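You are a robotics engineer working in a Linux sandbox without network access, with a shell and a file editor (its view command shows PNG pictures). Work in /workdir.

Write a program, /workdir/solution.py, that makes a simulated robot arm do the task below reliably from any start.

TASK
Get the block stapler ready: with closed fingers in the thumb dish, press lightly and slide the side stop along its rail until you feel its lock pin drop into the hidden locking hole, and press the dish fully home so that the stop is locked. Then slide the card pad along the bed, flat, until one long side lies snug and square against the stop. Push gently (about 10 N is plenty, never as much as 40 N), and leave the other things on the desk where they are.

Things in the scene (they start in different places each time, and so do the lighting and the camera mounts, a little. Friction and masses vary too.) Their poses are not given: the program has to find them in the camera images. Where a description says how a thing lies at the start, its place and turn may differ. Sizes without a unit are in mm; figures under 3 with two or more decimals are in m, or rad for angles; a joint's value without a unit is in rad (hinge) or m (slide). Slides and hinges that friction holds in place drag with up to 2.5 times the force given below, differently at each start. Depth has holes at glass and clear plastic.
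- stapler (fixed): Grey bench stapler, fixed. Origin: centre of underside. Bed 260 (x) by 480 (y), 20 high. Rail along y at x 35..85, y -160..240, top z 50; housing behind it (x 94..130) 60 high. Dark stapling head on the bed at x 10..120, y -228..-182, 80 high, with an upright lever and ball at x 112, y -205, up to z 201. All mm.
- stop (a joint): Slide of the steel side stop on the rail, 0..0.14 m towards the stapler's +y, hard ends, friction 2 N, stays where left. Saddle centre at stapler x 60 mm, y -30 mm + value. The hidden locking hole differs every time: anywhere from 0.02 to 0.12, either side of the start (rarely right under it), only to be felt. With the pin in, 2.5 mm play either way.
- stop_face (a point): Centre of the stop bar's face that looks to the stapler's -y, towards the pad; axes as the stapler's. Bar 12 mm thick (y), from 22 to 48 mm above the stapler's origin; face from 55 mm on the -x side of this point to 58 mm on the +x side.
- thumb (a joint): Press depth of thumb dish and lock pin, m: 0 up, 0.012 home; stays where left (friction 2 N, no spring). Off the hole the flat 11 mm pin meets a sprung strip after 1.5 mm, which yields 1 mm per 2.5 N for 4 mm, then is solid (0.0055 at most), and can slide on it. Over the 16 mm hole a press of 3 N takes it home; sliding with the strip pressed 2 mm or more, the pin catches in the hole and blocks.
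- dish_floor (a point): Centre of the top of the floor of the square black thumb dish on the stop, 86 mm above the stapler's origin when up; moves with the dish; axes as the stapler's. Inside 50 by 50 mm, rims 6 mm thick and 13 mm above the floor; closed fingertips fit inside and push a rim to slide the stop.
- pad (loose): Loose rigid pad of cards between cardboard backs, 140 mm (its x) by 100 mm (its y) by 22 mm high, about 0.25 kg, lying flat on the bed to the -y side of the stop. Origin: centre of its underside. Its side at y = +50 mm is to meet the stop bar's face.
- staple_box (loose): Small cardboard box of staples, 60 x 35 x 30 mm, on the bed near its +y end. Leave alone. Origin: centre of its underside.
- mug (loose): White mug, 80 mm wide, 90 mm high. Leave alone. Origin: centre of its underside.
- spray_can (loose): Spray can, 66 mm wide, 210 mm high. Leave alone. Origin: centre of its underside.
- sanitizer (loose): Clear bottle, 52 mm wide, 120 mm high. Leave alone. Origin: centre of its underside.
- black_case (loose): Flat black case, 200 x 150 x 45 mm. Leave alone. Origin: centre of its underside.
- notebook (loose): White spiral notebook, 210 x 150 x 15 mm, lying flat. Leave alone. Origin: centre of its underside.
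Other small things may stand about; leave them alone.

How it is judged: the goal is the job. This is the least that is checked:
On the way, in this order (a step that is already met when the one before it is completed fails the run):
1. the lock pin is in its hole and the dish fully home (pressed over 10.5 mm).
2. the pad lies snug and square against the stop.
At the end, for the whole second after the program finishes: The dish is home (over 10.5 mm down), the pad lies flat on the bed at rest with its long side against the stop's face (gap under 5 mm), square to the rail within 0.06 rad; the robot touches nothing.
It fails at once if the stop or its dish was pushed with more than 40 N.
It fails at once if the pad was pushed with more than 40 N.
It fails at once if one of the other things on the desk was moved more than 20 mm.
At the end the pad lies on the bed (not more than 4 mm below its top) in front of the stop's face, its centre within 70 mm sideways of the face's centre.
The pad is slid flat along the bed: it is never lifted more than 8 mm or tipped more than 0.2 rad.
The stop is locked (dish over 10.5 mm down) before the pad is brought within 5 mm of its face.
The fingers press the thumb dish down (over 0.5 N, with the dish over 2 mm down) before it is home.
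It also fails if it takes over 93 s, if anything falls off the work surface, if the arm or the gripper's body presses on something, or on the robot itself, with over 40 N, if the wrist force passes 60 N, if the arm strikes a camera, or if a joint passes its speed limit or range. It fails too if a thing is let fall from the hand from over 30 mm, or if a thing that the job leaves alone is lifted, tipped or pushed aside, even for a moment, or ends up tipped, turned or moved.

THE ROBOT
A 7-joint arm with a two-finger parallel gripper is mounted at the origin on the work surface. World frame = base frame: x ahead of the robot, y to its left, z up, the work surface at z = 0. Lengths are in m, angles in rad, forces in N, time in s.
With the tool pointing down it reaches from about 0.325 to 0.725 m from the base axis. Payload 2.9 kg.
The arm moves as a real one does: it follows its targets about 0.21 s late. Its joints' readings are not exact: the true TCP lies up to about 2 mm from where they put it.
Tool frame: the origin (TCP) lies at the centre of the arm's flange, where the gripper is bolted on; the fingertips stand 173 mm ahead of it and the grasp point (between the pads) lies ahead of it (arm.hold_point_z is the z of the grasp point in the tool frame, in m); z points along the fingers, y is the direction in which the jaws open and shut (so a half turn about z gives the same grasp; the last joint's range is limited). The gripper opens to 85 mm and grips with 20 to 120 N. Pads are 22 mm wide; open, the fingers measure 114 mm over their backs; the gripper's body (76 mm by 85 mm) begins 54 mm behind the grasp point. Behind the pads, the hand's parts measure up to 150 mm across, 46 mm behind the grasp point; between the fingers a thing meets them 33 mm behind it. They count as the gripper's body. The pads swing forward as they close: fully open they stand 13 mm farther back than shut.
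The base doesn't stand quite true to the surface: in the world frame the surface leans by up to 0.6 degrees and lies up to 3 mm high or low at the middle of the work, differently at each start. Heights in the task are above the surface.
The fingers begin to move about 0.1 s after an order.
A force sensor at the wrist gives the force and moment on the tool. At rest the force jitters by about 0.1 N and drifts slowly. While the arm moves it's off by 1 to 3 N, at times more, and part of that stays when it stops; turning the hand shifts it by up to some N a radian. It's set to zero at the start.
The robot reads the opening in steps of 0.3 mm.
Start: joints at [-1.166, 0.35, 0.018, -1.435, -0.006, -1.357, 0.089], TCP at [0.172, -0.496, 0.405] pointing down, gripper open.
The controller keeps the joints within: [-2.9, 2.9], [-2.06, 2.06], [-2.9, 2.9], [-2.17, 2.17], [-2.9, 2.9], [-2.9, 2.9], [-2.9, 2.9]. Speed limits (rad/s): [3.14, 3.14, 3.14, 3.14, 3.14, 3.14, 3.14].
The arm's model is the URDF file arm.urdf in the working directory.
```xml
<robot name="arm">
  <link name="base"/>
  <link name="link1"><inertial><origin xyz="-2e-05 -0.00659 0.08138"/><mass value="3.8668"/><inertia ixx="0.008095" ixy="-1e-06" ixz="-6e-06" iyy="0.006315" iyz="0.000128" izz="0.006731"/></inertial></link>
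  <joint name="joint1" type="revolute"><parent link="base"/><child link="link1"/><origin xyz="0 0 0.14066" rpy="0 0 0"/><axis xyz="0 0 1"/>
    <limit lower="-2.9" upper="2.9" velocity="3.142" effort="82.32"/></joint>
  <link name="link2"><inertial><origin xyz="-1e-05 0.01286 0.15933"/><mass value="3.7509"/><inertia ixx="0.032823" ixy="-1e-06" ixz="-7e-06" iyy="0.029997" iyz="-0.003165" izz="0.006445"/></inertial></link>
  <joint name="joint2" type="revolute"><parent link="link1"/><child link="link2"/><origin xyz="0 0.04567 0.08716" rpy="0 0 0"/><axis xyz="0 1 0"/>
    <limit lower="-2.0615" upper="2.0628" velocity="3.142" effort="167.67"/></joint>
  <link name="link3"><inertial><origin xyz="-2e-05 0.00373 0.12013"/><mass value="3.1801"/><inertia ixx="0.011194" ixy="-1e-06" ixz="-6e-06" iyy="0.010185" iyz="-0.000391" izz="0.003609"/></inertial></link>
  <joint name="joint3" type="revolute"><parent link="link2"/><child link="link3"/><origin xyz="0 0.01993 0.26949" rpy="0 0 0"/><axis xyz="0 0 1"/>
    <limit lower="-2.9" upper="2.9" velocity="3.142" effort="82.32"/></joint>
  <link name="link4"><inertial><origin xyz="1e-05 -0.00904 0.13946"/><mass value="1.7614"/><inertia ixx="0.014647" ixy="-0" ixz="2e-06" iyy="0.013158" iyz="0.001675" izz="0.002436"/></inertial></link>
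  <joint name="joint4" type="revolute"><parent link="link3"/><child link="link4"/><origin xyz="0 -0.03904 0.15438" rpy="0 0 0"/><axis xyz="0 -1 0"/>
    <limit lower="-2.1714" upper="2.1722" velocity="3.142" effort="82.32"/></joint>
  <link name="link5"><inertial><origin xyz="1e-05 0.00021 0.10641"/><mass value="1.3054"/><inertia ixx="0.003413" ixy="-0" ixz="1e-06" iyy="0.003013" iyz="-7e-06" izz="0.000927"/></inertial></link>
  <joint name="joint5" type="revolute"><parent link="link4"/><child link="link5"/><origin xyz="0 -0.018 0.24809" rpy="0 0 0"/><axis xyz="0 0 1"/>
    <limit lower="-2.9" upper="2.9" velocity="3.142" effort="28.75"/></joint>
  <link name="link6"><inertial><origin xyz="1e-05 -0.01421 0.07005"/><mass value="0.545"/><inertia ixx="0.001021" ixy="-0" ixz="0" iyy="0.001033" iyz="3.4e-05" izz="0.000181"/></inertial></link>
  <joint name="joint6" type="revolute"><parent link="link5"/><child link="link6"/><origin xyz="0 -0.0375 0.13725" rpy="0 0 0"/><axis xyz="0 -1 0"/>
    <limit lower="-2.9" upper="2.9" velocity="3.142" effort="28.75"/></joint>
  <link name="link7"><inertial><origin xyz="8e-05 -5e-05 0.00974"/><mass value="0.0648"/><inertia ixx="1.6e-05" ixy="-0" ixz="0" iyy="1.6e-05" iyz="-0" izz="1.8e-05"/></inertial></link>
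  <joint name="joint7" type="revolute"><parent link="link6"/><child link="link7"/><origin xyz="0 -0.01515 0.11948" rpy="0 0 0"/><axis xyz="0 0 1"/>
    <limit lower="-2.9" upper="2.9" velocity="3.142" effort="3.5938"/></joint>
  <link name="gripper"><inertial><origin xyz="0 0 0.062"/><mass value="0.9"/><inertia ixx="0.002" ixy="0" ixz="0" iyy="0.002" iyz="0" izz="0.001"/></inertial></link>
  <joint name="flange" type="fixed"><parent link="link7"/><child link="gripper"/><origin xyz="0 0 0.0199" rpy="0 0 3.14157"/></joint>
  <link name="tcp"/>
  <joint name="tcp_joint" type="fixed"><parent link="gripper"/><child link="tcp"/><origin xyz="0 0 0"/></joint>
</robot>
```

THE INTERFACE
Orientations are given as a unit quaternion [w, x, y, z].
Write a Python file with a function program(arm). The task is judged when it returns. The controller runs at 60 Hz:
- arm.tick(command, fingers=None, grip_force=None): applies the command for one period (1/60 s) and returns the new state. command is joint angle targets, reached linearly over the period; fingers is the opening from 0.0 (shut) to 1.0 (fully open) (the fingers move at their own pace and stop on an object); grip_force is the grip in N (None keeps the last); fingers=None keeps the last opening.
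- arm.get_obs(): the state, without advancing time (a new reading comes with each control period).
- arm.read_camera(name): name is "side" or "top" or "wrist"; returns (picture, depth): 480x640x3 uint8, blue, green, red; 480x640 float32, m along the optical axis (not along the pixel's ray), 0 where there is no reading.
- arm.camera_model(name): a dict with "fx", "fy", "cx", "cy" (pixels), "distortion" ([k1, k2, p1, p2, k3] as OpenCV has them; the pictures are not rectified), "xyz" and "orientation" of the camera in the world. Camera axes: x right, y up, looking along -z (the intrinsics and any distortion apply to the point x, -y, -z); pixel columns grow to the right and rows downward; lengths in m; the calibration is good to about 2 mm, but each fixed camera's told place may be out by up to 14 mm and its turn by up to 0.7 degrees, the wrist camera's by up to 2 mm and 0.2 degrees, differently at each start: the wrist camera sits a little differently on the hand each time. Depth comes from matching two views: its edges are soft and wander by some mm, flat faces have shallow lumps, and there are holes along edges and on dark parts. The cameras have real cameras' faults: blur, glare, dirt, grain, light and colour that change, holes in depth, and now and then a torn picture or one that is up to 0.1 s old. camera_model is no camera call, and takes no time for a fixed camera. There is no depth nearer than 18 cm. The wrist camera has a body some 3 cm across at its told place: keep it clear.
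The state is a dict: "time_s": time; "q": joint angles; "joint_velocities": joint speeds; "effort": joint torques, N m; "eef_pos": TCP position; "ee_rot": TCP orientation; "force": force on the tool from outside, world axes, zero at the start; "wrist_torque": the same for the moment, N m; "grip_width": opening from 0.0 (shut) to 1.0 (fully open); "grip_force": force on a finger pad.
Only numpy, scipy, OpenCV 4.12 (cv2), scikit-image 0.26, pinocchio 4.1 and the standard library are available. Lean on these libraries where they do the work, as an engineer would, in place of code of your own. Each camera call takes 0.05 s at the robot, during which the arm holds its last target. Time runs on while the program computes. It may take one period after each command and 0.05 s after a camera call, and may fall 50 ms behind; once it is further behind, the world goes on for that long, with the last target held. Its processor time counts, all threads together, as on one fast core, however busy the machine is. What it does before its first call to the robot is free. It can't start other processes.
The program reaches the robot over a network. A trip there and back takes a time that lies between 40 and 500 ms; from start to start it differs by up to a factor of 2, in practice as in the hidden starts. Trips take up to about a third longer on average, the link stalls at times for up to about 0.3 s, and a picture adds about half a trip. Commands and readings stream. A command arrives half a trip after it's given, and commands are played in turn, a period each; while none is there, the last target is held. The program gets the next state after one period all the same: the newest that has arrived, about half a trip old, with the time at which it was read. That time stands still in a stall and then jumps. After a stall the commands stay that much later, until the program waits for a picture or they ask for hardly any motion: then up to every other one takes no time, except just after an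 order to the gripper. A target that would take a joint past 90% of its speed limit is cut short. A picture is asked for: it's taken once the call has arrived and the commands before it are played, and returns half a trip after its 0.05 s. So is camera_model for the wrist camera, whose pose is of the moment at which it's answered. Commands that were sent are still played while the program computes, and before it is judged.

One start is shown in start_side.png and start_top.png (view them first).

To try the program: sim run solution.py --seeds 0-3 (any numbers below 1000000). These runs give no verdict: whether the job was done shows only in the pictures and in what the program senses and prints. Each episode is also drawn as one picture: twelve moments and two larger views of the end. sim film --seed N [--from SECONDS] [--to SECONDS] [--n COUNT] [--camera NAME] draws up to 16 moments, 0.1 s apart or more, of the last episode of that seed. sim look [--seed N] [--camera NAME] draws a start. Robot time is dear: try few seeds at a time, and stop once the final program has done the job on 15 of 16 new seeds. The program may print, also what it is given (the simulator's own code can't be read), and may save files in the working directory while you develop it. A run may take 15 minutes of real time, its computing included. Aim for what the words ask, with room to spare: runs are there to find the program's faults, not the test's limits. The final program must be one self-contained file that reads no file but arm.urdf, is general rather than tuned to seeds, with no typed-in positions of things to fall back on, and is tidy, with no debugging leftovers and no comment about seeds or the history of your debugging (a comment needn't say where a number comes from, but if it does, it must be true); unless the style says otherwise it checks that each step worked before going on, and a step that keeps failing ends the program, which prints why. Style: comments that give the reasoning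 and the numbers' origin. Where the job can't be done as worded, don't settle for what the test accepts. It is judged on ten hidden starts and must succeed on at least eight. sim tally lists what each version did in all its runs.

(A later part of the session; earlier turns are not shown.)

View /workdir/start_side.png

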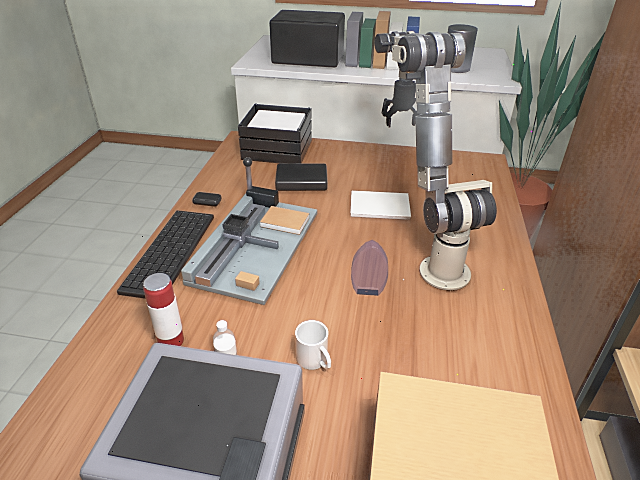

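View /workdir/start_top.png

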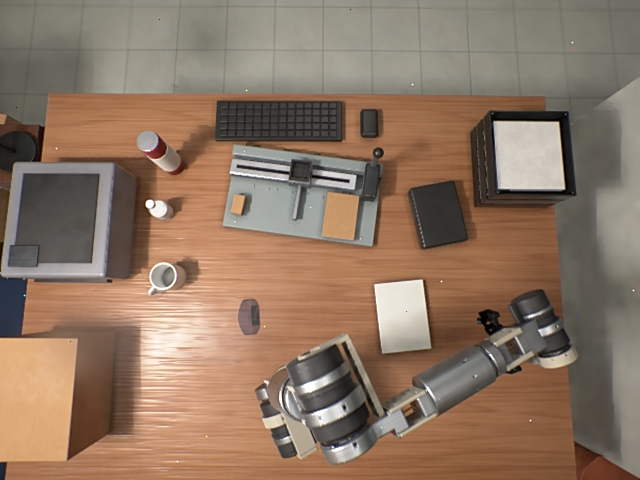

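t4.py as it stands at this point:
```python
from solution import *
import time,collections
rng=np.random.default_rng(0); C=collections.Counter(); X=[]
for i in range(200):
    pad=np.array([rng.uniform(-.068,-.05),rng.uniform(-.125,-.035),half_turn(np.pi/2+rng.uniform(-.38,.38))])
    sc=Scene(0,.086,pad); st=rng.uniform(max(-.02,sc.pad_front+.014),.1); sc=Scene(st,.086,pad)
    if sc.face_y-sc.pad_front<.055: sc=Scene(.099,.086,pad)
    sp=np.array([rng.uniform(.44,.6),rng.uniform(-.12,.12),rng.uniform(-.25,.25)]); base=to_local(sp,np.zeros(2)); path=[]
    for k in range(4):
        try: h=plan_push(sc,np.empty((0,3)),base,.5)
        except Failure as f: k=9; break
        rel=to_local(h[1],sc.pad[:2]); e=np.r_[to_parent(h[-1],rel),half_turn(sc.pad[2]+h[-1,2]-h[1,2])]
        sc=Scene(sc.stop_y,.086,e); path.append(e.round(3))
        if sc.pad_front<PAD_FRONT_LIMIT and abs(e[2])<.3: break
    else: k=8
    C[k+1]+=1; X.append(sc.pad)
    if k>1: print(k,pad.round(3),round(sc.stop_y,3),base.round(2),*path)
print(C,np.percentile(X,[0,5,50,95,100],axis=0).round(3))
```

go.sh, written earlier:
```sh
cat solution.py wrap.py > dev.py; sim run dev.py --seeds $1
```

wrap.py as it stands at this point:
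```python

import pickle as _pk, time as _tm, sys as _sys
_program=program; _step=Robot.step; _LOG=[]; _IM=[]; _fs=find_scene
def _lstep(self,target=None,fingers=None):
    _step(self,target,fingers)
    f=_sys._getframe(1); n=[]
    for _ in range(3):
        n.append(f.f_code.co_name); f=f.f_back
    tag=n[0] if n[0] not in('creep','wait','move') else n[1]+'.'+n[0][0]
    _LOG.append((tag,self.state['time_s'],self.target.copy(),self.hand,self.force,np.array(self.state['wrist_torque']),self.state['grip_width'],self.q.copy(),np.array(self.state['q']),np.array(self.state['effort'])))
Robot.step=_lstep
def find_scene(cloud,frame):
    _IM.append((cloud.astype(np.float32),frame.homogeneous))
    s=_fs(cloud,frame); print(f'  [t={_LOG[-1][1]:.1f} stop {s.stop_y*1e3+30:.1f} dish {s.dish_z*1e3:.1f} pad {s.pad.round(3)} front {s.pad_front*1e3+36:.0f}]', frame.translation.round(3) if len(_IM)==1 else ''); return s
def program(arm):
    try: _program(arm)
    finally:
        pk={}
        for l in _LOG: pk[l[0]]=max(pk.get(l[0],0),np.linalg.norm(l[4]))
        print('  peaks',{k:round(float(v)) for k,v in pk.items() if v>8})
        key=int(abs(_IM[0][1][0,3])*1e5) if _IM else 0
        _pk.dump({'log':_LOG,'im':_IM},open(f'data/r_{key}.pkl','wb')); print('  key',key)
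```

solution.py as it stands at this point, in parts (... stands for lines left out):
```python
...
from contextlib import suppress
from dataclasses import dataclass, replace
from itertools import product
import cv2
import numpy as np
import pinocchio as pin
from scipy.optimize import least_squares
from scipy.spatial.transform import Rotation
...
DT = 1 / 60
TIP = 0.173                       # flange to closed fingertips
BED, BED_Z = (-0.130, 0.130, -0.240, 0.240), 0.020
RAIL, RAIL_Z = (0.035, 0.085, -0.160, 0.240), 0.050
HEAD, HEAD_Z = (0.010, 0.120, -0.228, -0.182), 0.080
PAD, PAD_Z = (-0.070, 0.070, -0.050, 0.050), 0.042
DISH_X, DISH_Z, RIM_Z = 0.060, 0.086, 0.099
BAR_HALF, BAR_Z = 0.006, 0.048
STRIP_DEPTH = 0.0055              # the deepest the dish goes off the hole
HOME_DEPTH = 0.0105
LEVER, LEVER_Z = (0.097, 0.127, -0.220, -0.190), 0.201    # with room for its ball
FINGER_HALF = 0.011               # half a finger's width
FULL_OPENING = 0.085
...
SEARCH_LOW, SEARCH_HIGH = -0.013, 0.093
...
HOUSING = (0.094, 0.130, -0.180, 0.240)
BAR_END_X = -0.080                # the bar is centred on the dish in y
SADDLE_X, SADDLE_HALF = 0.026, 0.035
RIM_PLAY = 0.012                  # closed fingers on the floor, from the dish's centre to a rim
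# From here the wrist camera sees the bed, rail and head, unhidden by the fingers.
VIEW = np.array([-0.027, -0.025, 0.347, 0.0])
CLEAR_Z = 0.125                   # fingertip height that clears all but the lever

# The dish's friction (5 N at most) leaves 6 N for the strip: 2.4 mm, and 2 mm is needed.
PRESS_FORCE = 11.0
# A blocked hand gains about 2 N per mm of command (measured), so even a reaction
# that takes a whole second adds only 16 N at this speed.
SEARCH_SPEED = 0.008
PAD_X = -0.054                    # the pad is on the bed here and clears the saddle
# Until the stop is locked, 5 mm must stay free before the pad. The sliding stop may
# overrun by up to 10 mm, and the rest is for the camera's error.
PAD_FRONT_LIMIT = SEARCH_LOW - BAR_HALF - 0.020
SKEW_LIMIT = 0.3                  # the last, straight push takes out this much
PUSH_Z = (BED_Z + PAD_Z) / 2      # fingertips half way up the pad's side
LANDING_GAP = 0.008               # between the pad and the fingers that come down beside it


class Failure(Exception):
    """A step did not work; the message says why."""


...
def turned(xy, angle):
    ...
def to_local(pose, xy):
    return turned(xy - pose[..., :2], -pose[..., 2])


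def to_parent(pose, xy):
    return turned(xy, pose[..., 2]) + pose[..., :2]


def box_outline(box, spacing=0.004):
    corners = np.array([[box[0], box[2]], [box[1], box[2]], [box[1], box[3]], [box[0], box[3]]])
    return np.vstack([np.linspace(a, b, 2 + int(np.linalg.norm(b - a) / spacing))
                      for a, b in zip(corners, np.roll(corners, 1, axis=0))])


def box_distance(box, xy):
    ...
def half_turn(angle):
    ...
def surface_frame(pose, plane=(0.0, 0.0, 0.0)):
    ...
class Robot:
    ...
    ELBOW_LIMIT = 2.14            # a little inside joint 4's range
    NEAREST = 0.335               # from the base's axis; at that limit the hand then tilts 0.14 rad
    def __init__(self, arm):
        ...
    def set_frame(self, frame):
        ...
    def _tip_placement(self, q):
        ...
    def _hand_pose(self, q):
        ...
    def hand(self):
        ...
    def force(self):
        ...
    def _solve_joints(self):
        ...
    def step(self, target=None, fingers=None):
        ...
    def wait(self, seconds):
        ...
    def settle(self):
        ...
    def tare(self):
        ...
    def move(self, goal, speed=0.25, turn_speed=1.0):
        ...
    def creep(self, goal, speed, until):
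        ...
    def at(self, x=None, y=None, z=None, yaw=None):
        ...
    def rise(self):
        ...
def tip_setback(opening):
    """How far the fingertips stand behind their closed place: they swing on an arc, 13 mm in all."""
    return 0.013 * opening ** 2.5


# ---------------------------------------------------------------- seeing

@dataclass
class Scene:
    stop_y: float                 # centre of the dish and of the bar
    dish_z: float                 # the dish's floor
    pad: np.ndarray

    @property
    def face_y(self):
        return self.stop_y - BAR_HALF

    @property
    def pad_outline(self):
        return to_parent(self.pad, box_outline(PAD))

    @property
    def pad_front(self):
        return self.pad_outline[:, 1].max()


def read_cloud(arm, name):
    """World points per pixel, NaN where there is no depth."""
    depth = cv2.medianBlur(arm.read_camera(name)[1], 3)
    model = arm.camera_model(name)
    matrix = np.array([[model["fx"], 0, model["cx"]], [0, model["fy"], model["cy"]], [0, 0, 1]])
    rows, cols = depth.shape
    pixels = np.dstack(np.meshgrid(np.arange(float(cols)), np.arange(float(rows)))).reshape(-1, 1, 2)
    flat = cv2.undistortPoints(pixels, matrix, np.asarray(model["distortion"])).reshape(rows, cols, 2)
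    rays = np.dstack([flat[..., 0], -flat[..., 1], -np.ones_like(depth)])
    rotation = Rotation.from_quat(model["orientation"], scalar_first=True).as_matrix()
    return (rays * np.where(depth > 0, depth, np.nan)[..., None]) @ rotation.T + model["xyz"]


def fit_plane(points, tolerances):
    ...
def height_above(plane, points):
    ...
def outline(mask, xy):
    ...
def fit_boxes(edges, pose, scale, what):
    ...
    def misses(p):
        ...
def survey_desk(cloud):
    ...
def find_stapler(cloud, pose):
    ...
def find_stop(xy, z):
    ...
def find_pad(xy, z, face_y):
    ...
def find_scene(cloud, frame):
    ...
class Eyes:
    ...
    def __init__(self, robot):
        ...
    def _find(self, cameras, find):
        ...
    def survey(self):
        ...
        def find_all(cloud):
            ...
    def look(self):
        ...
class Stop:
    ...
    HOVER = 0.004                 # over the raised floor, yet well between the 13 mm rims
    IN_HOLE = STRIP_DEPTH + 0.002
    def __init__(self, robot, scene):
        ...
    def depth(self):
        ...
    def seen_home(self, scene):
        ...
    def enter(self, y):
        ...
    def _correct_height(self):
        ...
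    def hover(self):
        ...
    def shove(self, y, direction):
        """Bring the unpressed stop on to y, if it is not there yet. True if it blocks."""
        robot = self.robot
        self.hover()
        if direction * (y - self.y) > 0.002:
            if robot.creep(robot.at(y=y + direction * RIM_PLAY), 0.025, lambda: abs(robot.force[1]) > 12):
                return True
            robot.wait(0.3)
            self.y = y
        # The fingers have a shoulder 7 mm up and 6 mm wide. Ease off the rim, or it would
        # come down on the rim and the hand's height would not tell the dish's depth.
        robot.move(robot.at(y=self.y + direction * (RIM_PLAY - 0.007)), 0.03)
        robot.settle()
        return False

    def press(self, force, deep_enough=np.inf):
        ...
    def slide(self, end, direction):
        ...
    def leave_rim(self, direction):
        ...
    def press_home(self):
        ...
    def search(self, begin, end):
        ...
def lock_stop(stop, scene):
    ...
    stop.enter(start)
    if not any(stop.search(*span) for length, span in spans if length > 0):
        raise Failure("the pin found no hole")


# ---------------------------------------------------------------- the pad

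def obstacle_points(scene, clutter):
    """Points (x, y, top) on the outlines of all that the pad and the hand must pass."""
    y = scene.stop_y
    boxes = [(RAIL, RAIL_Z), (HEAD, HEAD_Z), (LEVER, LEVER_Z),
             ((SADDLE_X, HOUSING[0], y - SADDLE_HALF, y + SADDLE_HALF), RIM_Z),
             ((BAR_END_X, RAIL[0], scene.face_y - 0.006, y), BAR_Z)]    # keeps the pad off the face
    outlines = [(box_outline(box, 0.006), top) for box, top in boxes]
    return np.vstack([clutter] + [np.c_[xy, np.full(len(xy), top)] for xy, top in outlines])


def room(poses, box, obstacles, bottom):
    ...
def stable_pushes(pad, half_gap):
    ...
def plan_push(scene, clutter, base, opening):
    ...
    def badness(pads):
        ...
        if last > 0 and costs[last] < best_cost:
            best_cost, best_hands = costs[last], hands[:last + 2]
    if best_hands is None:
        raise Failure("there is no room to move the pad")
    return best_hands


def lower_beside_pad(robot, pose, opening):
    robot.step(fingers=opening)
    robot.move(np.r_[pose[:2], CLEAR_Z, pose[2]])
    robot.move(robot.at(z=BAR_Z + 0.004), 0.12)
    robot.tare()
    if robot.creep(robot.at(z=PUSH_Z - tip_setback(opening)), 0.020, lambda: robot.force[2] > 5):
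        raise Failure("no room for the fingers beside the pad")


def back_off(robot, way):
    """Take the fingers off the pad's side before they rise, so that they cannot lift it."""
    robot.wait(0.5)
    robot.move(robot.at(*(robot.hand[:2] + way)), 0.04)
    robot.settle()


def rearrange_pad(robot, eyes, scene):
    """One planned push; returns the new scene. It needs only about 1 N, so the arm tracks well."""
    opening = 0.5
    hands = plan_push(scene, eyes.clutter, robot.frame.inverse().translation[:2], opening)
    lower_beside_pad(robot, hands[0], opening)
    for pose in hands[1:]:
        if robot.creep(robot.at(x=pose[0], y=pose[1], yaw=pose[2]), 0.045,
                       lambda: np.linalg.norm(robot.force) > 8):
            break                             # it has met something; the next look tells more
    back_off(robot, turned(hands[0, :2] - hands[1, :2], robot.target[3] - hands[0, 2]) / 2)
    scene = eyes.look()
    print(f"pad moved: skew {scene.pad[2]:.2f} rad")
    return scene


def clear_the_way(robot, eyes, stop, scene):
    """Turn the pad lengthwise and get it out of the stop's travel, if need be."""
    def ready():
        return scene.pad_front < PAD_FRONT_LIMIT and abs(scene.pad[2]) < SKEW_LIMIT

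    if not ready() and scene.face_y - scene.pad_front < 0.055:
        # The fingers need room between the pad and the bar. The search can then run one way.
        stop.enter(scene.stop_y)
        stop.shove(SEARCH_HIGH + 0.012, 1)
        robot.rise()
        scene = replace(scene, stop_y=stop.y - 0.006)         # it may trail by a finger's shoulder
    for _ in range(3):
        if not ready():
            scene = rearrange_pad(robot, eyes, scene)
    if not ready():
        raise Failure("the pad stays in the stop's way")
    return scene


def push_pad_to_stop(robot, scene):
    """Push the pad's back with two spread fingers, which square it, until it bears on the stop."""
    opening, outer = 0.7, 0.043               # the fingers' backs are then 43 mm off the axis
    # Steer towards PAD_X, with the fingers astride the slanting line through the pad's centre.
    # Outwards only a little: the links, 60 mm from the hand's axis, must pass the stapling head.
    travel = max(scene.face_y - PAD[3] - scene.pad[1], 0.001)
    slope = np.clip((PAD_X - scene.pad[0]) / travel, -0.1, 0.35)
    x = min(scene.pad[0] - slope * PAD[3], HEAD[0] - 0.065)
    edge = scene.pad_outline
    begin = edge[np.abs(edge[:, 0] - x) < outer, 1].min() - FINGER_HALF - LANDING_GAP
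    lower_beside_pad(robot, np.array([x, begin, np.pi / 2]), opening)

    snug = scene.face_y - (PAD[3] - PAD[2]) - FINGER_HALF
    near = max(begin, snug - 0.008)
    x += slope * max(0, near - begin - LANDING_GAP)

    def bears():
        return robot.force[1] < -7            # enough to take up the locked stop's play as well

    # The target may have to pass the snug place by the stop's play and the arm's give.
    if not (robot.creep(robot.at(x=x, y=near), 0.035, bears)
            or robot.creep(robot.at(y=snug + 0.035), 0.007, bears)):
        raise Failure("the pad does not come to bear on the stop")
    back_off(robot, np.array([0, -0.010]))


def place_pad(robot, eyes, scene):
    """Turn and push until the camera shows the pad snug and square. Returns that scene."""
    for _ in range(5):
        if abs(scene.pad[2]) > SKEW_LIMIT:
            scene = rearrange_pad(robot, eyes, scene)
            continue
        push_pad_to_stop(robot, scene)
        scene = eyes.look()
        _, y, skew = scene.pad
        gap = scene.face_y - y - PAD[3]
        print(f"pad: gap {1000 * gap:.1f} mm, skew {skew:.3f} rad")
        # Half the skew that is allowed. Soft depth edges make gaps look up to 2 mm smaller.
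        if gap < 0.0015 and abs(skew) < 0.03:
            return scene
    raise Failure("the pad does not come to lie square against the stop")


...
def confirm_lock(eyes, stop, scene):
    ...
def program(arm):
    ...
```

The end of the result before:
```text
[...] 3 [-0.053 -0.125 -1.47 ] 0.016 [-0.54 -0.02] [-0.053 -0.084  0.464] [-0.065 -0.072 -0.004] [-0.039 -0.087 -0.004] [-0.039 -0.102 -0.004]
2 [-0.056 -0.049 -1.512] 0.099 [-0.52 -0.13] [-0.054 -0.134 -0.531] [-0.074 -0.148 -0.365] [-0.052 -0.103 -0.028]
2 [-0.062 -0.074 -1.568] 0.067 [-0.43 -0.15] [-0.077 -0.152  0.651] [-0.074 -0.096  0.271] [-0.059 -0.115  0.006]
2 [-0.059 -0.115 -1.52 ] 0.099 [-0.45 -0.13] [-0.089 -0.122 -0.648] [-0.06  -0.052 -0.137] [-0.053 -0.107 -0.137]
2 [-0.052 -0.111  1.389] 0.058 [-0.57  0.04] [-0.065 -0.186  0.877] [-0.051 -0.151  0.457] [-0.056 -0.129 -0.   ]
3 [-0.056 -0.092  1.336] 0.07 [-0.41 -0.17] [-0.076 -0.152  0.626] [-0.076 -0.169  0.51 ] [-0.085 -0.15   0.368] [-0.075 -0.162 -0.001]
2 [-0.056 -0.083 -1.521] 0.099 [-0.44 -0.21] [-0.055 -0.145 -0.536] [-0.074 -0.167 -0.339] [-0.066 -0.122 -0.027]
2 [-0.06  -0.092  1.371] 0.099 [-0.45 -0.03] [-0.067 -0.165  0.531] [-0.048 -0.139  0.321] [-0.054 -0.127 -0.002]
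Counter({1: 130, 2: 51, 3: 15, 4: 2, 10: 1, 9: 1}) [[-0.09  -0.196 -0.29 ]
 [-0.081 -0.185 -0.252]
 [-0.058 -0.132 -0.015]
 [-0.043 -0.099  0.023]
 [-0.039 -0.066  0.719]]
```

```bash
cd /workdir; cat >> wrap.py <<'E'
_pp=plan_push
def plan_push(sc,*a):
    h=_pp(sc,*a); rel=to_local(h[1],sc.pad[:2]); e=np.r_[to_parent(h[-1],rel),half_turn(sc.pad[2]+h[-1,2]-h[1,2])]
    print('  plan',len(h),h[0].round(3),h[-1].round(3),'->',e.round(3)); return h
E
for s in 31 189 205; do sh go.sh $s | grep -v '^1 run'; done
```

```text
seed 31: ran (66.64 s, 0.97 s of it while the program computed)
  peaks (forces smoothed over 0.04 s; joint_speed as a share of its limit): {'wrist_N': 14.8, 'joint_speed': 0.59}
  printed:
      [t=3.4 stop 44.0 dish 85.5 pad [-0.051 -0.085 -1.251] front 33] [ 0.58  -0.109  0.001]
      plan 30 [ 0.002 -0.025  0.32 ] [-0.119 -0.095  1.563] -> [-0.078 -0.156 -0.007]
      [t=25.2 stop 120.1 dish 82.6 pad [-0.081 -0.161 -0.017] front -74] 
    pad moved: skew -0.02 rad
    stop locked: dish pressed 12.1 mm
      [t=49.8 stop 26.4 dish 73.9 pad [-0.081 -0.16  -0.013] front -73] 
      [t=64.9 stop 27.2 dish 73.6 pad [-0.06  -0.058  0.013] front 29] 
    pad: gap -0.7 mm, skew 0.013 rad
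    done: the stop is locked and the pad lies against it
      peaks {'hover.m': 13, 'back_off.w': 11, 'back_off.m': 11, 'press.c': 9, 'slide': 15, 'press_home.w': 13}
      key 58046
seed 31 drawn, picture: /workdir/pics/film_11_31.png
seed 189: stopped at 93.01 s: out of time (93.01 s, 0.94 s of it while the program computed)
  peaks (forces smoothed over 0.04 s; joint_speed as a share of its limit): {'wrist_N': 14.11, 'joint_speed': 0.55}
  printed:
      [t=3.8 stop 82.4 dish 85.5 pad [-0.055 -0.034  1.487] front 76] [ 0.607 -0.005  0.004]
      plan 41 [-0.068  0.056 -1.654] [-0.121 -0.117  0.014] -> [-0.041 -0.095  0.014]
      [t=25.8 stop 131.5 dish 84.7 pad [-0.037 -0.094  0.024] front -7] 
    pad moved: skew 0.02 rad
    stop locked: dish pressed 12.2 mm
      [t=52.5 stop 22.9 dish 73.8 pad [-0.038 -0.095  0.026] front -7] 
      [t=62.6 stop 26.6 dish 73.6 pad [-0.038 -0.083 -0.076] front 8] 
    pad: gap 23.8 mm, skew -0.076 rad
      [t=72.6 stop 26.9 dish 73.4 pad [-0.041 -0.08  -0.136] front 15] 
    pad: gap 20.5 mm, skew -0.136 rad
      [t=82.4 stop 27.3 dish 73.4 pad [-0.043 -0.076 -0.178] front 22] 
    pad: gap 17.0 mm, skew -0.178 rad
      [t=92.4 stop 27.0 dish 73.3 pad [-0.044 -0.074 -0.212] front 26] 
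    pad: gap 15.0 mm, skew -0.212 rad
      peaks {'hover.m': 12, 'back_off.w': 14, 'back_off.m': 14, 'press.c': 8, 'slide': 14, 'press_home.w': 12, 'push_pad_to_stop.c': 9}
      key 60713
seed 189 drawn, picture: /workdir/pics/film_12_189.png
seed 205: ran (85.38 s, 1.29 s of it while the program computed)
  peaks (forces smoothed over 0.04 s; joint_speed as a share of its limit): {'wrist_N': 14.02, 'joint_speed': 0.6}
  printed:
      [t=3.2 stop 62.8 dish 85.6 pad [-0.045 -0.096  1.307] front 20] [ 0.452 -0.127 -0.   ]
      plan 30 [-0.042 -0.005 -1.835] [-0.132 -0.111 -0.637] -> [-0.054 -0.143 -0.637]
      [t=25.3 stop 133.5 dish 84.5 pad [-0.052 -0.14  -0.653] front -22] 
    pad moved: skew -0.65 rad
      plan 14 [-0.022 -0.076  0.918] [-0.071 -0.122  1.258] -> [-0.076 -0.185 -0.313]
      [t=34.3 stop 133.7 dish 84.3 pad [-0.074 -0.185 -0.306] front -80] 
    pad moved: skew -0.31 rad
      plan 13 [-0.08  -0.255 -1.877] [-0.051 -0.2   -1.565] -> [-0.067 -0.139  0.006]
      [t=44.3 stop 133.6 dish 84.7 pad [-0.066 -0.139  0.009] front -53] 
    pad moved: skew 0.01 rad
    stop locked: dish pressed 12.2 mm
      [t=70.4 stop 35.6 dish 73.9 pad [-0.067 -0.14  -0.   ] front -54] 
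      [t=83.7 stop 35.4 dish 73.8 pad [-0.055 -0.05   0.   ] front 36] 
    pad: gap -0.9 mm, skew 0.000 rad
    done: the stop is locked and the pad lies against it
      peaks {'hover.m': 14, 'back_off.w': 12, 'back_off.m': 12, 'press.c': 9, 'slide': 15, 'press_home.w': 14}
      key 45243
seed 205 drawn, picture: /workdir/pics/film_13_205.png
```

```bash
cd /workdir; python - <<'E'
s=open('solution.py').read()
def rep(a,b):
    global s
    assert s.count(a)==1,a
    s=s.replace(a,b)
def between(a,b,new):
    global s
    i=s.index(a); j=s.index(b,i) if b else len(s)
    s=s[:i]+new+s[j:]
rep('adds only 16 N at this speed.\nSEARCH_SPEED = 0.008','adds only 20 N at this speed.\nSEARCH_SPEED = 0.010')
between("PAD_X = -0.054","PUSH_Z",'''PAD_X = -0.054                    # the pad is on the bed here and clears the saddle's skirt
# Until the stop is locked, 5 mm must stay free before the pad. The sliding stop may
# overrun by up to 10 mm, and the rest is for the camera's error.
PAD_GAP = 0.020
''')
between('''
    @property
    def pad_outline''','\n\ndef read_cloud','')
between('''        if direction * (y - self.y) > 0.002:''','        # The fingers have a shoulder','''        for _ in range(2):                    # a stiff slide makes the hand fall short at first
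            way = direction * (y - self.y)
            if way < 0.004:
                break
            goal = max(direction * robot.target[1], direction * self.y + RIM_PLAY) + way
            if robot.creep(robot.at(y=direction * goal), 0.030, lambda: abs(robot.force[1]) > 12):
                return True
            robot.wait(0.6)
            self.y = robot.hand[1] - direction * RIM_PLAY
''')
between('def obstacle_points','def lower_beside_pad','''def pad_front(pads):
    """The y of the pad's foremost corner. `pads` is one pose or many, here and below."""
    return pads[..., 1] + PAD[1] * np.abs(np.sin(pads[..., 2])) + PAD[3] * np.abs(np.cos(pads[..., 2]))


def pad_back_x(pads):
    """The x of the middle of the pad's back, which stays put while a push squares the pad."""
    return pads[..., 0] + PAD[3] * np.sin(half_turn(pads[..., 2]))


def pad_faults(pads, stop_y):
    """By how much (m; positive is bad) the last push to a stop at stop_y would be unsafe.

    In turn: too skew, too near the stop, bound for the saddle, bound past the bar's end.
    """
    gap = stop_y - BAR_HALF - pad_front(pads)
    run = np.maximum(gap + BAR_HALF - SADDLE_HALF, 0)         # until it is beside the saddle
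    x = pad_back_x(pads)
    # A push takes out about 5 rad of skew per m (measured), and the bar takes out the rest.
    skew_limit = np.clip(0.25 + 2 * gap, 0.25, 0.45)
    return np.stack([0.1 * (np.abs(half_turn(pads[..., 2])) - skew_limit),
                     PAD_GAP - gap,
                     x - STEER * run - (SADDLE_X - PAD[1] - 0.003),
                     BAR_END_X + 0.005 - x - STEER * np.maximum(gap, 0)], axis=-1)


class PushPlanner:
    """Finds pushes along arcs that bring the pad to where the last push can take over.

    A slowly pushed slab moves along the force, and its path bends by (the force's lever
    about its centre) / c^2, where c is the mean radius of its underside. If that force's
    line passes between two fingers, at a slant that their friction can hold, the pad
    moves as if it were fixed to the hand.
    """

    OPENING = 0.5
    HALF_GAP = OPENING * FULL_OPENING / 2
    C = 0.048                                 # 46 mm for an even 140 x 100 mm slab, rounded up
    SLANTS = np.radians([-30, -15, 0, 15, 30])                # the fingers held 0.6 when measured
    BENDS = [0.0] + [sign / r for sign in (1, -1) for r in (0.036, 0.042, 0.05, 0.065, 0.09, 0.15)]
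    # The half-open hand as boxes, each from its own height up: fingers, links, body with camera.
    HAND = [((-0.014, 0.014, -0.035, 0.035), BED_Z),
            ((-0.022, 0.022, -0.057, 0.057), 0.060),
            ((-0.045, 0.110, -0.075, 0.075), 0.110)]
    MARGIN = 0.005                            # pushes ended within this of their plans

    def __init__(self, scene, clutter, base, stop_y):
        """`base` is the arm's axis; stop_y is the lowest place at which the stop may be locked."""
        self.base, self.stop_y = base, stop_y
        y = scene.stop_y
        boxes = [(RAIL, RAIL_Z), (HEAD, HEAD_Z), (LEVER, LEVER_Z),
                 ((SADDLE_X, HOUSING[0], y - SADDLE_HALF, y + SADDLE_HALF), RIM_Z),
                 ((BAR_END_X, RAIL[0], scene.face_y - 0.005, y), BAR_Z)]    # with the 5 mm to keep free
        outlines = [(box_outline(box), top) for box, top in boxes]
        points = np.vstack([clutter] + [np.c_[xy, np.full(len(xy), top)] for xy, top in outlines])
        # Only the hand's body can get past the rail's near side, and nothing gets past the stop.
        self.obstacles = points[((points[:, 0] < RAIL[0] + 0.01) | (points[:, 2] > 0.110)) & (points[:, 1] < y + 0.1)]

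    def _room(self, poses, box, bottom):
        """For each pose, the distance to the obstacles from a box that begins at height `bottom`."""
        points = self.obstacles[self.obstacles[:, 2] > bottom, :2]
        return box_distance(box, to_local(poses[:, None], points)).min(axis=1)

    def _arcs(self, pad):
        """Yield (pad poses, hand poses) of stable pushes. The hand's begin with where it comes down."""
        for side, slant, bend in product(range(4), self.SLANTS, self.BENDS):
            # x points from the pushed side into the pad, y along that side.
            depth, half_length = (PAD[1], PAD[3]) if side % 2 == 0 else (PAD[3], PAD[1])
            line = -(self.C ** 2 * bend + depth * np.sin(slant)) / np.cos(slant)
            limit = half_length - self.HALF_GAP - 0.008       # both fingers stay on the side
            middle = np.clip(line, -limit, limit)
            if abs(line - middle) > self.HALF_GAP:
                continue
            hand = np.array([-depth - FINGER_HALF, middle])
            heading = np.array([np.cos(slant), np.sin(slant)])
            # 50 steps, in each of which the hand goes 5 mm.
            step = 0.005 / np.linalg.norm(heading + bend * turned(hand, np.pi / 2))
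            turn = bend * step * np.arange(51)
            normal = pad[2] + side * np.pi / 2 + turn
            moves = step * turned(heading, (normal[1:] + normal[:-1]) / 2)
            centre = pad[:2] + np.vstack([[0, 0], np.cumsum(moves, axis=0)])
            hands = np.c_[centre + turned(hand, normal), normal]
            hands = np.vstack([np.r_[to_parent(hands[0], np.array([-LANDING_GAP, 0])), normal[0]], hands])
            hands[:, 2] += half_turn(hands[20, 2]) - hands[20, 2]     # keeps the last joint in range
            yield np.c_[centre, pad[2] + turn], hands

    def _fault(self, pads):
        return np.maximum(pad_faults(pads, self.stop_y) + self.MARGIN, 0).sum(axis=-1)

    def _cost(self, pads):
        """Faults first; then square, near PAD_X, and with room for the fingers behind it."""
        return (10 * self._fault(pads) + 0.05 * np.abs(half_turn(pads[..., 2]))
                + np.abs(pad_back_x(pads) - PAD_X) + np.maximum(0, -0.160 - pads[..., 1]))

    def _pushes(self, pad, only_best):
        """(cost, pad's end pose, hand poses) of pushes that help and hit nothing, best first."""
        found, bound = [], self._cost(pad)
        for pads, hands in self._arcs(pad):
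            costs = self._cost(pads) + 0.0002 * np.arange(len(pads))
            if costs.min() >= bound:
                continue
            pad_room = self._room(pads, PAD, BED_Z)
            pad_free = pad_room > min(0.003, pad_room[0] - 0.001)
            pad_free &= box_distance(BED, pads[:, :2]) < -0.035       # it cannot tip off the bed
            hand_free = np.linalg.norm(hands[:, :2] - self.base, axis=1) > Robot.NEAREST
            hand_free &= np.abs(hands[:, 2]) < 2.1
            for box, bottom in self.HAND:
                hand_free &= self._room(hands, box, bottom) > 0.004
            costs[~np.logical_and.accumulate(pad_free & hand_free[1:] & hand_free[0])] = np.inf
            last = np.argmin(costs)
            if last > 0 and costs[last] < bound:
                found.append((costs[last], pads[last], hands[:last + 2]))
                bound = costs[last] if only_best else bound
        return sorted(found, key=lambda push: push[0])

    def plan(self, pad):
        """The hand poses of the next push: the best one, or else the first of the best pair."""
        pushes = self._pushes(pad, only_best=False)
        if not pushes:
            raise Failure("there is no room to move the pad")
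        if pad_faults(pushes[0][1], self.stop_y).max() < -self.MARGIN / 2:
            return pushes[0][2]
        distinct = {}                         # like ends have like sequels; 12 take about a second
        for push in pushes:
            distinct.setdefault(tuple(np.round(push[1] / [0.025, 0.025, 0.3])), push)
        pairs = [(min([cost] + [sequel[0] for sequel in self._pushes(end, only_best=True)]), hands)
                 for cost, end, hands in list(distinct.values())[:12]]
        return min(pairs, key=lambda pair: pair[0])[1]


''')
rep("LANDING_GAP = 0.008 ","STEER = 0.25                      # the slope at which the last push can safely steer\nLANDING_GAP = 0.008 ")
between('def rearrange_pad','    for pose in hands[1:]','''def rearrange_pad(robot, eyes, scene, stop_y):
    """One planned push; returns the new scene. It needs only about 1 N, so the arm tracks well."""
    base = robot.frame.inverse().translation[:2]
    hands = PushPlanner(scene, eyes.clutter, base, stop_y).plan(scene.pad)
    lower_beside_pad(robot, hands[0], PushPlanner.OPENING)
''')
between('def clear_the_way','    def bears','''def clear_the_way(robot, eyes, stop, scene):
    """Turn the pad lengthwise and get it out of the stop's travel, if need be."""
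    def in_the_way():
        return pad_faults(scene.pad, SEARCH_LOW)[:2].max() > 0

    if in_the_way() and scene.face_y - pad_front(scene.pad) < 0.065:
        # The fingers need room between the pad and the bar. The search can then run one way.
        stop.enter(scene.stop_y)
        stop.shove(SEARCH_HIGH + 0.010, 1)
        robot.rise()
        scene = replace(scene, stop_y=stop.y - 0.003)
    for _ in range(4):
        if in_the_way():
            scene = rearrange_pad(robot, eyes, scene, SEARCH_LOW)
    if in_the_way():
        raise Failure("the pad stays in the stop's way")
    return scene


def push_pad_to_stop(robot, scene):
    """Push the pad's back with two spread fingers, which square it, until it bears on the stop."""
    opening, outer = 0.7, 0.043               # the fingers' backs are then 43 mm off the axis
    pad = scene.pad
    # Steer towards PAD_X; a pad near the rail has to get there before it is beside the saddle.
    shift = PAD_X - pad_back_x(pad)
    run = max((scene.stop_y - SADDLE_HALF if shift < 0 else scene.face_y - 0.008) - pad_front(pad), 0.001)
    shift = np.clip(shift, -1.2 * STEER * run, 1.2 * STEER * run)
    # The fingers straddle the slanting line through the pad's centre, as far as they
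    # may: the links, 60 mm from the hand's axis, have to pass the stapling head.
    x = min((pad[0] + pad_back_x(pad)) / 2 - PAD[3] * shift / run, HEAD[0] - 0.065)
    edge = to_parent(pad, box_outline(PAD))
    begin = edge[np.abs(edge[:, 0] - x) < outer, 1].min() - FINGER_HALF - LANDING_GAP
    lower_beside_pad(robot, np.array([x, begin, np.pi / 2]), opening)

    snug = scene.face_y - 2 * PAD[3] - FINGER_HALF
    near = max(begin, snug - 0.008)
    touch = min(begin + LANDING_GAP, near)
    # The target may have to pass the snug place by the stop's play and the arm's give.
    legs = [(x, touch, 0.035), (x + shift, min(touch + run, near), 0.035),
            (x + shift, near, 0.035), (x + shift, snug + 0.035, 0.008)]

''')
between('''    # The target may have to pass the snug place by the stop's play and the arm's give.
    if not (''','''        raise Failure("the pad does not come to bear''','''    if not any(robot.creep(robot.at(x, y), speed, bears) for x, y, speed in legs):
''')
between('''    for _ in range(5):
        if abs(scene.pad''','        push_pad_to_stop(robot, scene)','''    for _ in range(4):
        skewed, _, *astray = pad_faults(scene.pad, scene.stop_y)
        if max(skewed, *astray) > 0:
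            with suppress(Failure):           # with no room for that, the last push may still do
                scene = rearrange_pad(robot, eyes, scene, scene.stop_y)
''')
rep('def box_outline(box, spacing=0.004):','def box_outline(box, spacing=0.005):')
open('solution.py','w').write(s)
w=open('wrap.py').read()
w=w[:w.index('_pp=plan_push')].replace('s.pad_front','pad_front(s.pad)')+'''_pp=PushPlanner.plan
def _plan(self,pad):
    h=_pp(self,pad); rel=to_local(h[1],pad[:2]); e=np.r_[to_parent(h[-1],rel),half_turn(pad[2]+h[-1,2]-h[1,2])]
    print('  plan',len(h),h[0].round(3),h[-1].round(3),'->',e.round(3)); return h
PushPlanner.plan=_plan
'''
open('wrap.py','w').write(w)
E
cat > t4.py <<'E'
from solution import *
import time,collections
rng=np.random.default_rng(0); C=collections.Counter(); X=[];T=[]
for i in range(250):
    pad=np.array([rng.uniform(-.068,-.044),rng.uniform(-.125,-.032),half_turn(np.pi/2+rng.uniform(-.38,.38))])
    st=rng.uniform(max(-.02,pad_front(pad)+.014),.1); sc=Scene(st,.086,pad)
    if sc.face_y-pad_front(pad)<.065: sc=Scene(.098,.086,pad)
    sp=np.array([rng.uniform(.44,.6),rng.uniform(-.12,.12),rng.uniform(-.25,.25)]); base=to_local(sp,np.zeros(2)); path=[]
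    for k in range(4):
        t=time.process_time()
        try: h=PushPlanner(sc,np.empty((0,3)),base,SEARCH_LOW).plan(sc.pad)
        except Failure as f: k=9; break
        T.append(time.process_time()-t)
        rel=to_local(h[1],sc.pad[:2]); e=np.r_[to_parent(h[-1],rel),half_turn(sc.pad[2]+h[-1,2]-h[1,2])]+rng.normal(size=3)*[.002,.002,.012]
        sc=Scene(sc.stop_y,.086,e); path.append(e.round(3))
        if pad_faults(e,SEARCH_LOW)[:2].max()<0: break
    else: k=8
    f=pad_faults(sc.pad,SEARCH_LOW); C[k+1,f.max()>0]+=1; X.append(sc.pad)
    if k>1 or f.max()>0: print(k,pad.round(3),round(sc.stop_y,3),base.round(2),*path,f.round(3))
print(C,np.percentile(X,[0,5,50,95,100],axis=0).round(3),np.percentile(T,[50,90,100]))
E
python t4.py
```

```text
9 [-0.052 -0.068  1.482] 0.1 [-0.6  0. ] [-0.096 -0.159  0.802] [ 0.044 -0.035 -0.02  -0.029]
9 [-0.051 -0.076  1.427] 0.098 [-0.57 -0.15] [-0.097 -0.159  0.791] [ 0.043 -0.035 -0.021 -0.028]
9 [-0.063 -0.071 -1.493] 0.097 [-0.45  0.05] [-0.095 -0.132  0.531] [ 0.021 -0.014 -0.024 -0.014]
9 [-0.05  -0.063  1.517] 0.098 [-0.53 -0.15] [-0.097 -0.162  0.787] [ 0.042 -0.038 -0.021 -0.028]
9 [-0.049 -0.081  1.29 ] 0.098 [-0.5   0.01] [-0.096 -0.149  0.726] [ 0.038 -0.026 -0.02  -0.024]
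2 [-0.066 -0.121 -1.531] 0.098 [-0.43 -0.18] [-0.085 -0.163  0.841] [-0.087 -0.138  0.546] [-0.079 -0.167  0.349] [-0.006 -0.057 -0.027 -0.032]
9 [-0.051 -0.06   1.524] 0.088 [-0.49 -0.02] [-0.097 -0.162  0.782] [ 0.042 -0.038 -0.022 -0.028]
9 [-0.045 -0.052  1.556] 0.098 [-0.48  0.13] [-0.095 -0.161  0.747] [ 0.038 -0.038 -0.021 -0.028]
9 [-0.052 -0.072  1.419] 0.098 [-0.5  -0.04] [-0.095 -0.15   0.786] [ 0.044 -0.026 -0.017 -0.027]
9 [-0.051 -0.107 -1.496] 0.087 [-0.52  0.07] [-0.097 -0.186  1.032] [ 0.062 -0.061 -0.02  -0.042]
9 [-0.05  -0.073  1.21 ] 0.098 [-0.44  0.04] [-0.098 -0.163  0.54 ] [ 0.016 -0.045 -0.034 -0.019]
1 [-0.045 -0.124 -1.55 ] 0.032 [-0.47 -0.13] [-0.081 -0.189  1.1  ] [-0.053 -0.12   0.261] [-0.006 -0.015  0.006 -0.044]
9 [-0.058 -0.054 -1.49 ] 0.098 [-0.46 -0.02] [-0.096 -0.166  0.884] [ 0.051 -0.041 -0.018 -0.033]
9 [-0.051 -0.077  1.315] 0.098 [-0.45  0.1 ] [-0.098 -0.152  0.749] [ 0.04  -0.028 -0.022 -0.023]
9 [-0.048 -0.098  1.541] 0.098 [-0.47 -0.04] [-0.081 -0.205  1.524] [ 0.107 -0.094 -0.005 -0.073]
9 [-0.052 -0.089  1.341] 0.095 [-0.5  0.1] [-0.096 -0.164  0.774] [ 0.04  -0.04  -0.022 -0.029]
Counter({(1, np.False_): 160, (2, np.False_): 74, (10, np.True_): 14, (3, np.False_): 1, (2, np.True_): 1}) [[-9.800e-02 -2.050e-01 -3.220e-01]
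 [-9.500e-02 -1.670e-01 -2.810e-01]
 [-5.800e-02 -1.310e-01  1.000e-03]
 [-4.800e-02 -1.020e-01  5.360e-01]
 [-4.400e-02 -9.300e-02  1.524e+00]] [0.10168549 0.7689661  1.06298584]
```

```bash
cd /workdir; python - <<'E'
s=open('solution.py').read()
a='''            pad_room = self._room(pads, PAD, BED_Z)
            pad_free = pad_room > min(0.003, pad_room[0] - 0.001)
            pad_free &= box_distance(BED, pads[:, :2]) < -0.035       # it cannot tip off the bed
'''
b='''            # The pad keeps 3 mm from everything, and its centre 40 mm inside the bed so that
            # it cannot tip. Where it starts with less, it may not get worse.
            pad_room = np.minimum(self._room(pads, PAD, BED_Z) - 0.003, -box_distance(BED, pads[:, :2]) - 0.040)
            pad_free = pad_room > min(0, pad_room[0] - 0.001)
'''
assert a in s
open('solution.py','w').write(s.replace(a,b))
E
python t4.py; for s in 189 205 3; do sh go.sh $s | grep -v '^1 run'; done
```

```text
1 [-0.045 -0.124 -1.55 ] 0.032 [-0.47 -0.13] [-0.081 -0.189  1.1  ] [-0.053 -0.12   0.261] [-0.006 -0.015  0.006 -0.044]
Counter({(1, np.False_): 143, (2, np.False_): 106, (2, np.True_): 1}) [[-0.091 -0.196 -0.377]
 [-0.081 -0.166 -0.27 ]
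 [-0.057 -0.129 -0.003]
 [-0.049 -0.099  0.272]
 [-0.045 -0.094  0.338]] [0.09495334 0.79910291 1.022997  ]
seed 189: ran (73.17 s, 1.52 s of it while the program computed)
  peaks (forces smoothed over 0.04 s; joint_speed as a share of its limit): {'wrist_N': 13.47, 'joint_speed': 0.56}
  printed:
      [t=3.8 stop 82.4 dish 85.5 pad [-0.055 -0.034  1.487] front 76] [ 0.607 -0.005  0.004]
      plan 39 [-0.068  0.056 -1.654] [-0.124 -0.107  0.001] -> [-0.043 -0.086  0.001]
      [t=25.7 stop 129.7 dish 84.8 pad [-0.041 -0.086  0.011] front 1] 
    pad moved: skew 0.01 rad
      plan 7 [-0.013 -0.017 -1.56 ] [-0.025 -0.047 -1.56 ] -> [-0.054 -0.108  0.011]
      [t=34.6 stop 129.3 dish 84.4 pad [-0.048 -0.11   0.005] front -24] 
    pad moved: skew 0.01 rad
    stop locked: dish pressed 12.2 mm
      [t=58.1 stop 22.8 dish 73.8 pad [-0.048 -0.109  0.012] front -22] 
      [t=71.5 stop 26.7 dish 73.3 pad [-0.052 -0.058  0.017] front 29] 
    pad: gap -0.8 mm, skew 0.017 rad
    done: the stop is locked and the pad lies against it
      peaks {'hover.m': 12, 'back_off.w': 11, 'back_off.m': 11, 'press.c': 9, 'slide': 14, 'press_home.w': 12}
      key 60713
seed 189 drawn, picture: /workdir/pics/film_14_189.png
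seed 205: ran (79.09 s, 1.86 s of it while the program computed)
  peaks (forces smoothed over 0.04 s; joint_speed as a share of its limit): {'wrist_N': 14.46, 'joint_speed': 0.58}
  printed:
      [t=3.2 stop 62.8 dish 85.6 pad [-0.045 -0.096  1.307] front 20] [ 0.452 -0.127 -0.   ]
      plan 28 [-0.019 -0.011 -1.835] [-0.095 -0.123 -1.135] -> [-0.063 -0.197 -1.135]
      [t=27.2 stop 129.0 dish 83.2 pad [-0.059 -0.197 -1.133] front -77] 
    pad moved: skew -1.13 rad
      plan 50 [-0.033 -0.283  2.009] [-0.137 -0.101  0.008] -> [-0.056 -0.113  0.008]
      [t=41.5 stop 128.7 dish 83.3 pad [-0.054 -0.114  0.005] front -28] 
    pad moved: skew 0.01 rad
    stop locked: dish pressed 12.2 mm
      [t=65.0 stop 34.6 dish 73.9 pad [-0.054 -0.114  0.008] front -28] 
      [t=77.4 stop 35.5 dish 73.8 pad [-0.053 -0.049  0.003] front 37] 
    pad: gap -1.3 mm, skew 0.003 rad
    done: the stop is locked and the pad lies against it
      peaks {'hover.m': 15, 'shove.w': 10, 'back_off.w': 12, 'back_off.m': 12, 'press.c': 9, 'slide': 15, 'press_home.w': 15}
      key 45243
seed 205 drawn, picture: /workdir/pics/film_15_205.png
seed 3: ran (37.13 s, 0.78 s of it while the program computed)
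  peaks (forces smoothed over 0.04 s; joint_speed as a share of its limit): {'wrist_N': 18.32, 'joint_speed': 0.57}
  printed:
      [t=3.4 stop 43.9 dish 85.8 pad [-0.049 -0.133  0.004] front -47] [ 0.559 -0.089 -0.001]
    stop locked: dish pressed 12.2 mm
      [t=21.1 stop 65.1 dish 74.1 pad [-0.05  -0.133  0.006] front -47] 
      [t=35.4 stop 66.6 dish 73.8 pad [-0.054 -0.018  0.001] front 68] 
    pad: gap -1.4 mm, skew 0.001 rad
    done: the stop is locked and the pad lies against it
      peaks {'hover.m': 13, 'press.c': 9, 'slide': 18, 'leave_rim.m': 9, 'press_home.w': 13, 'back_off.w': 11, 'back_off.m': 11}
      key 55857
seed 3 drawn, picture: /workdir/pics/film_16_3.png
```

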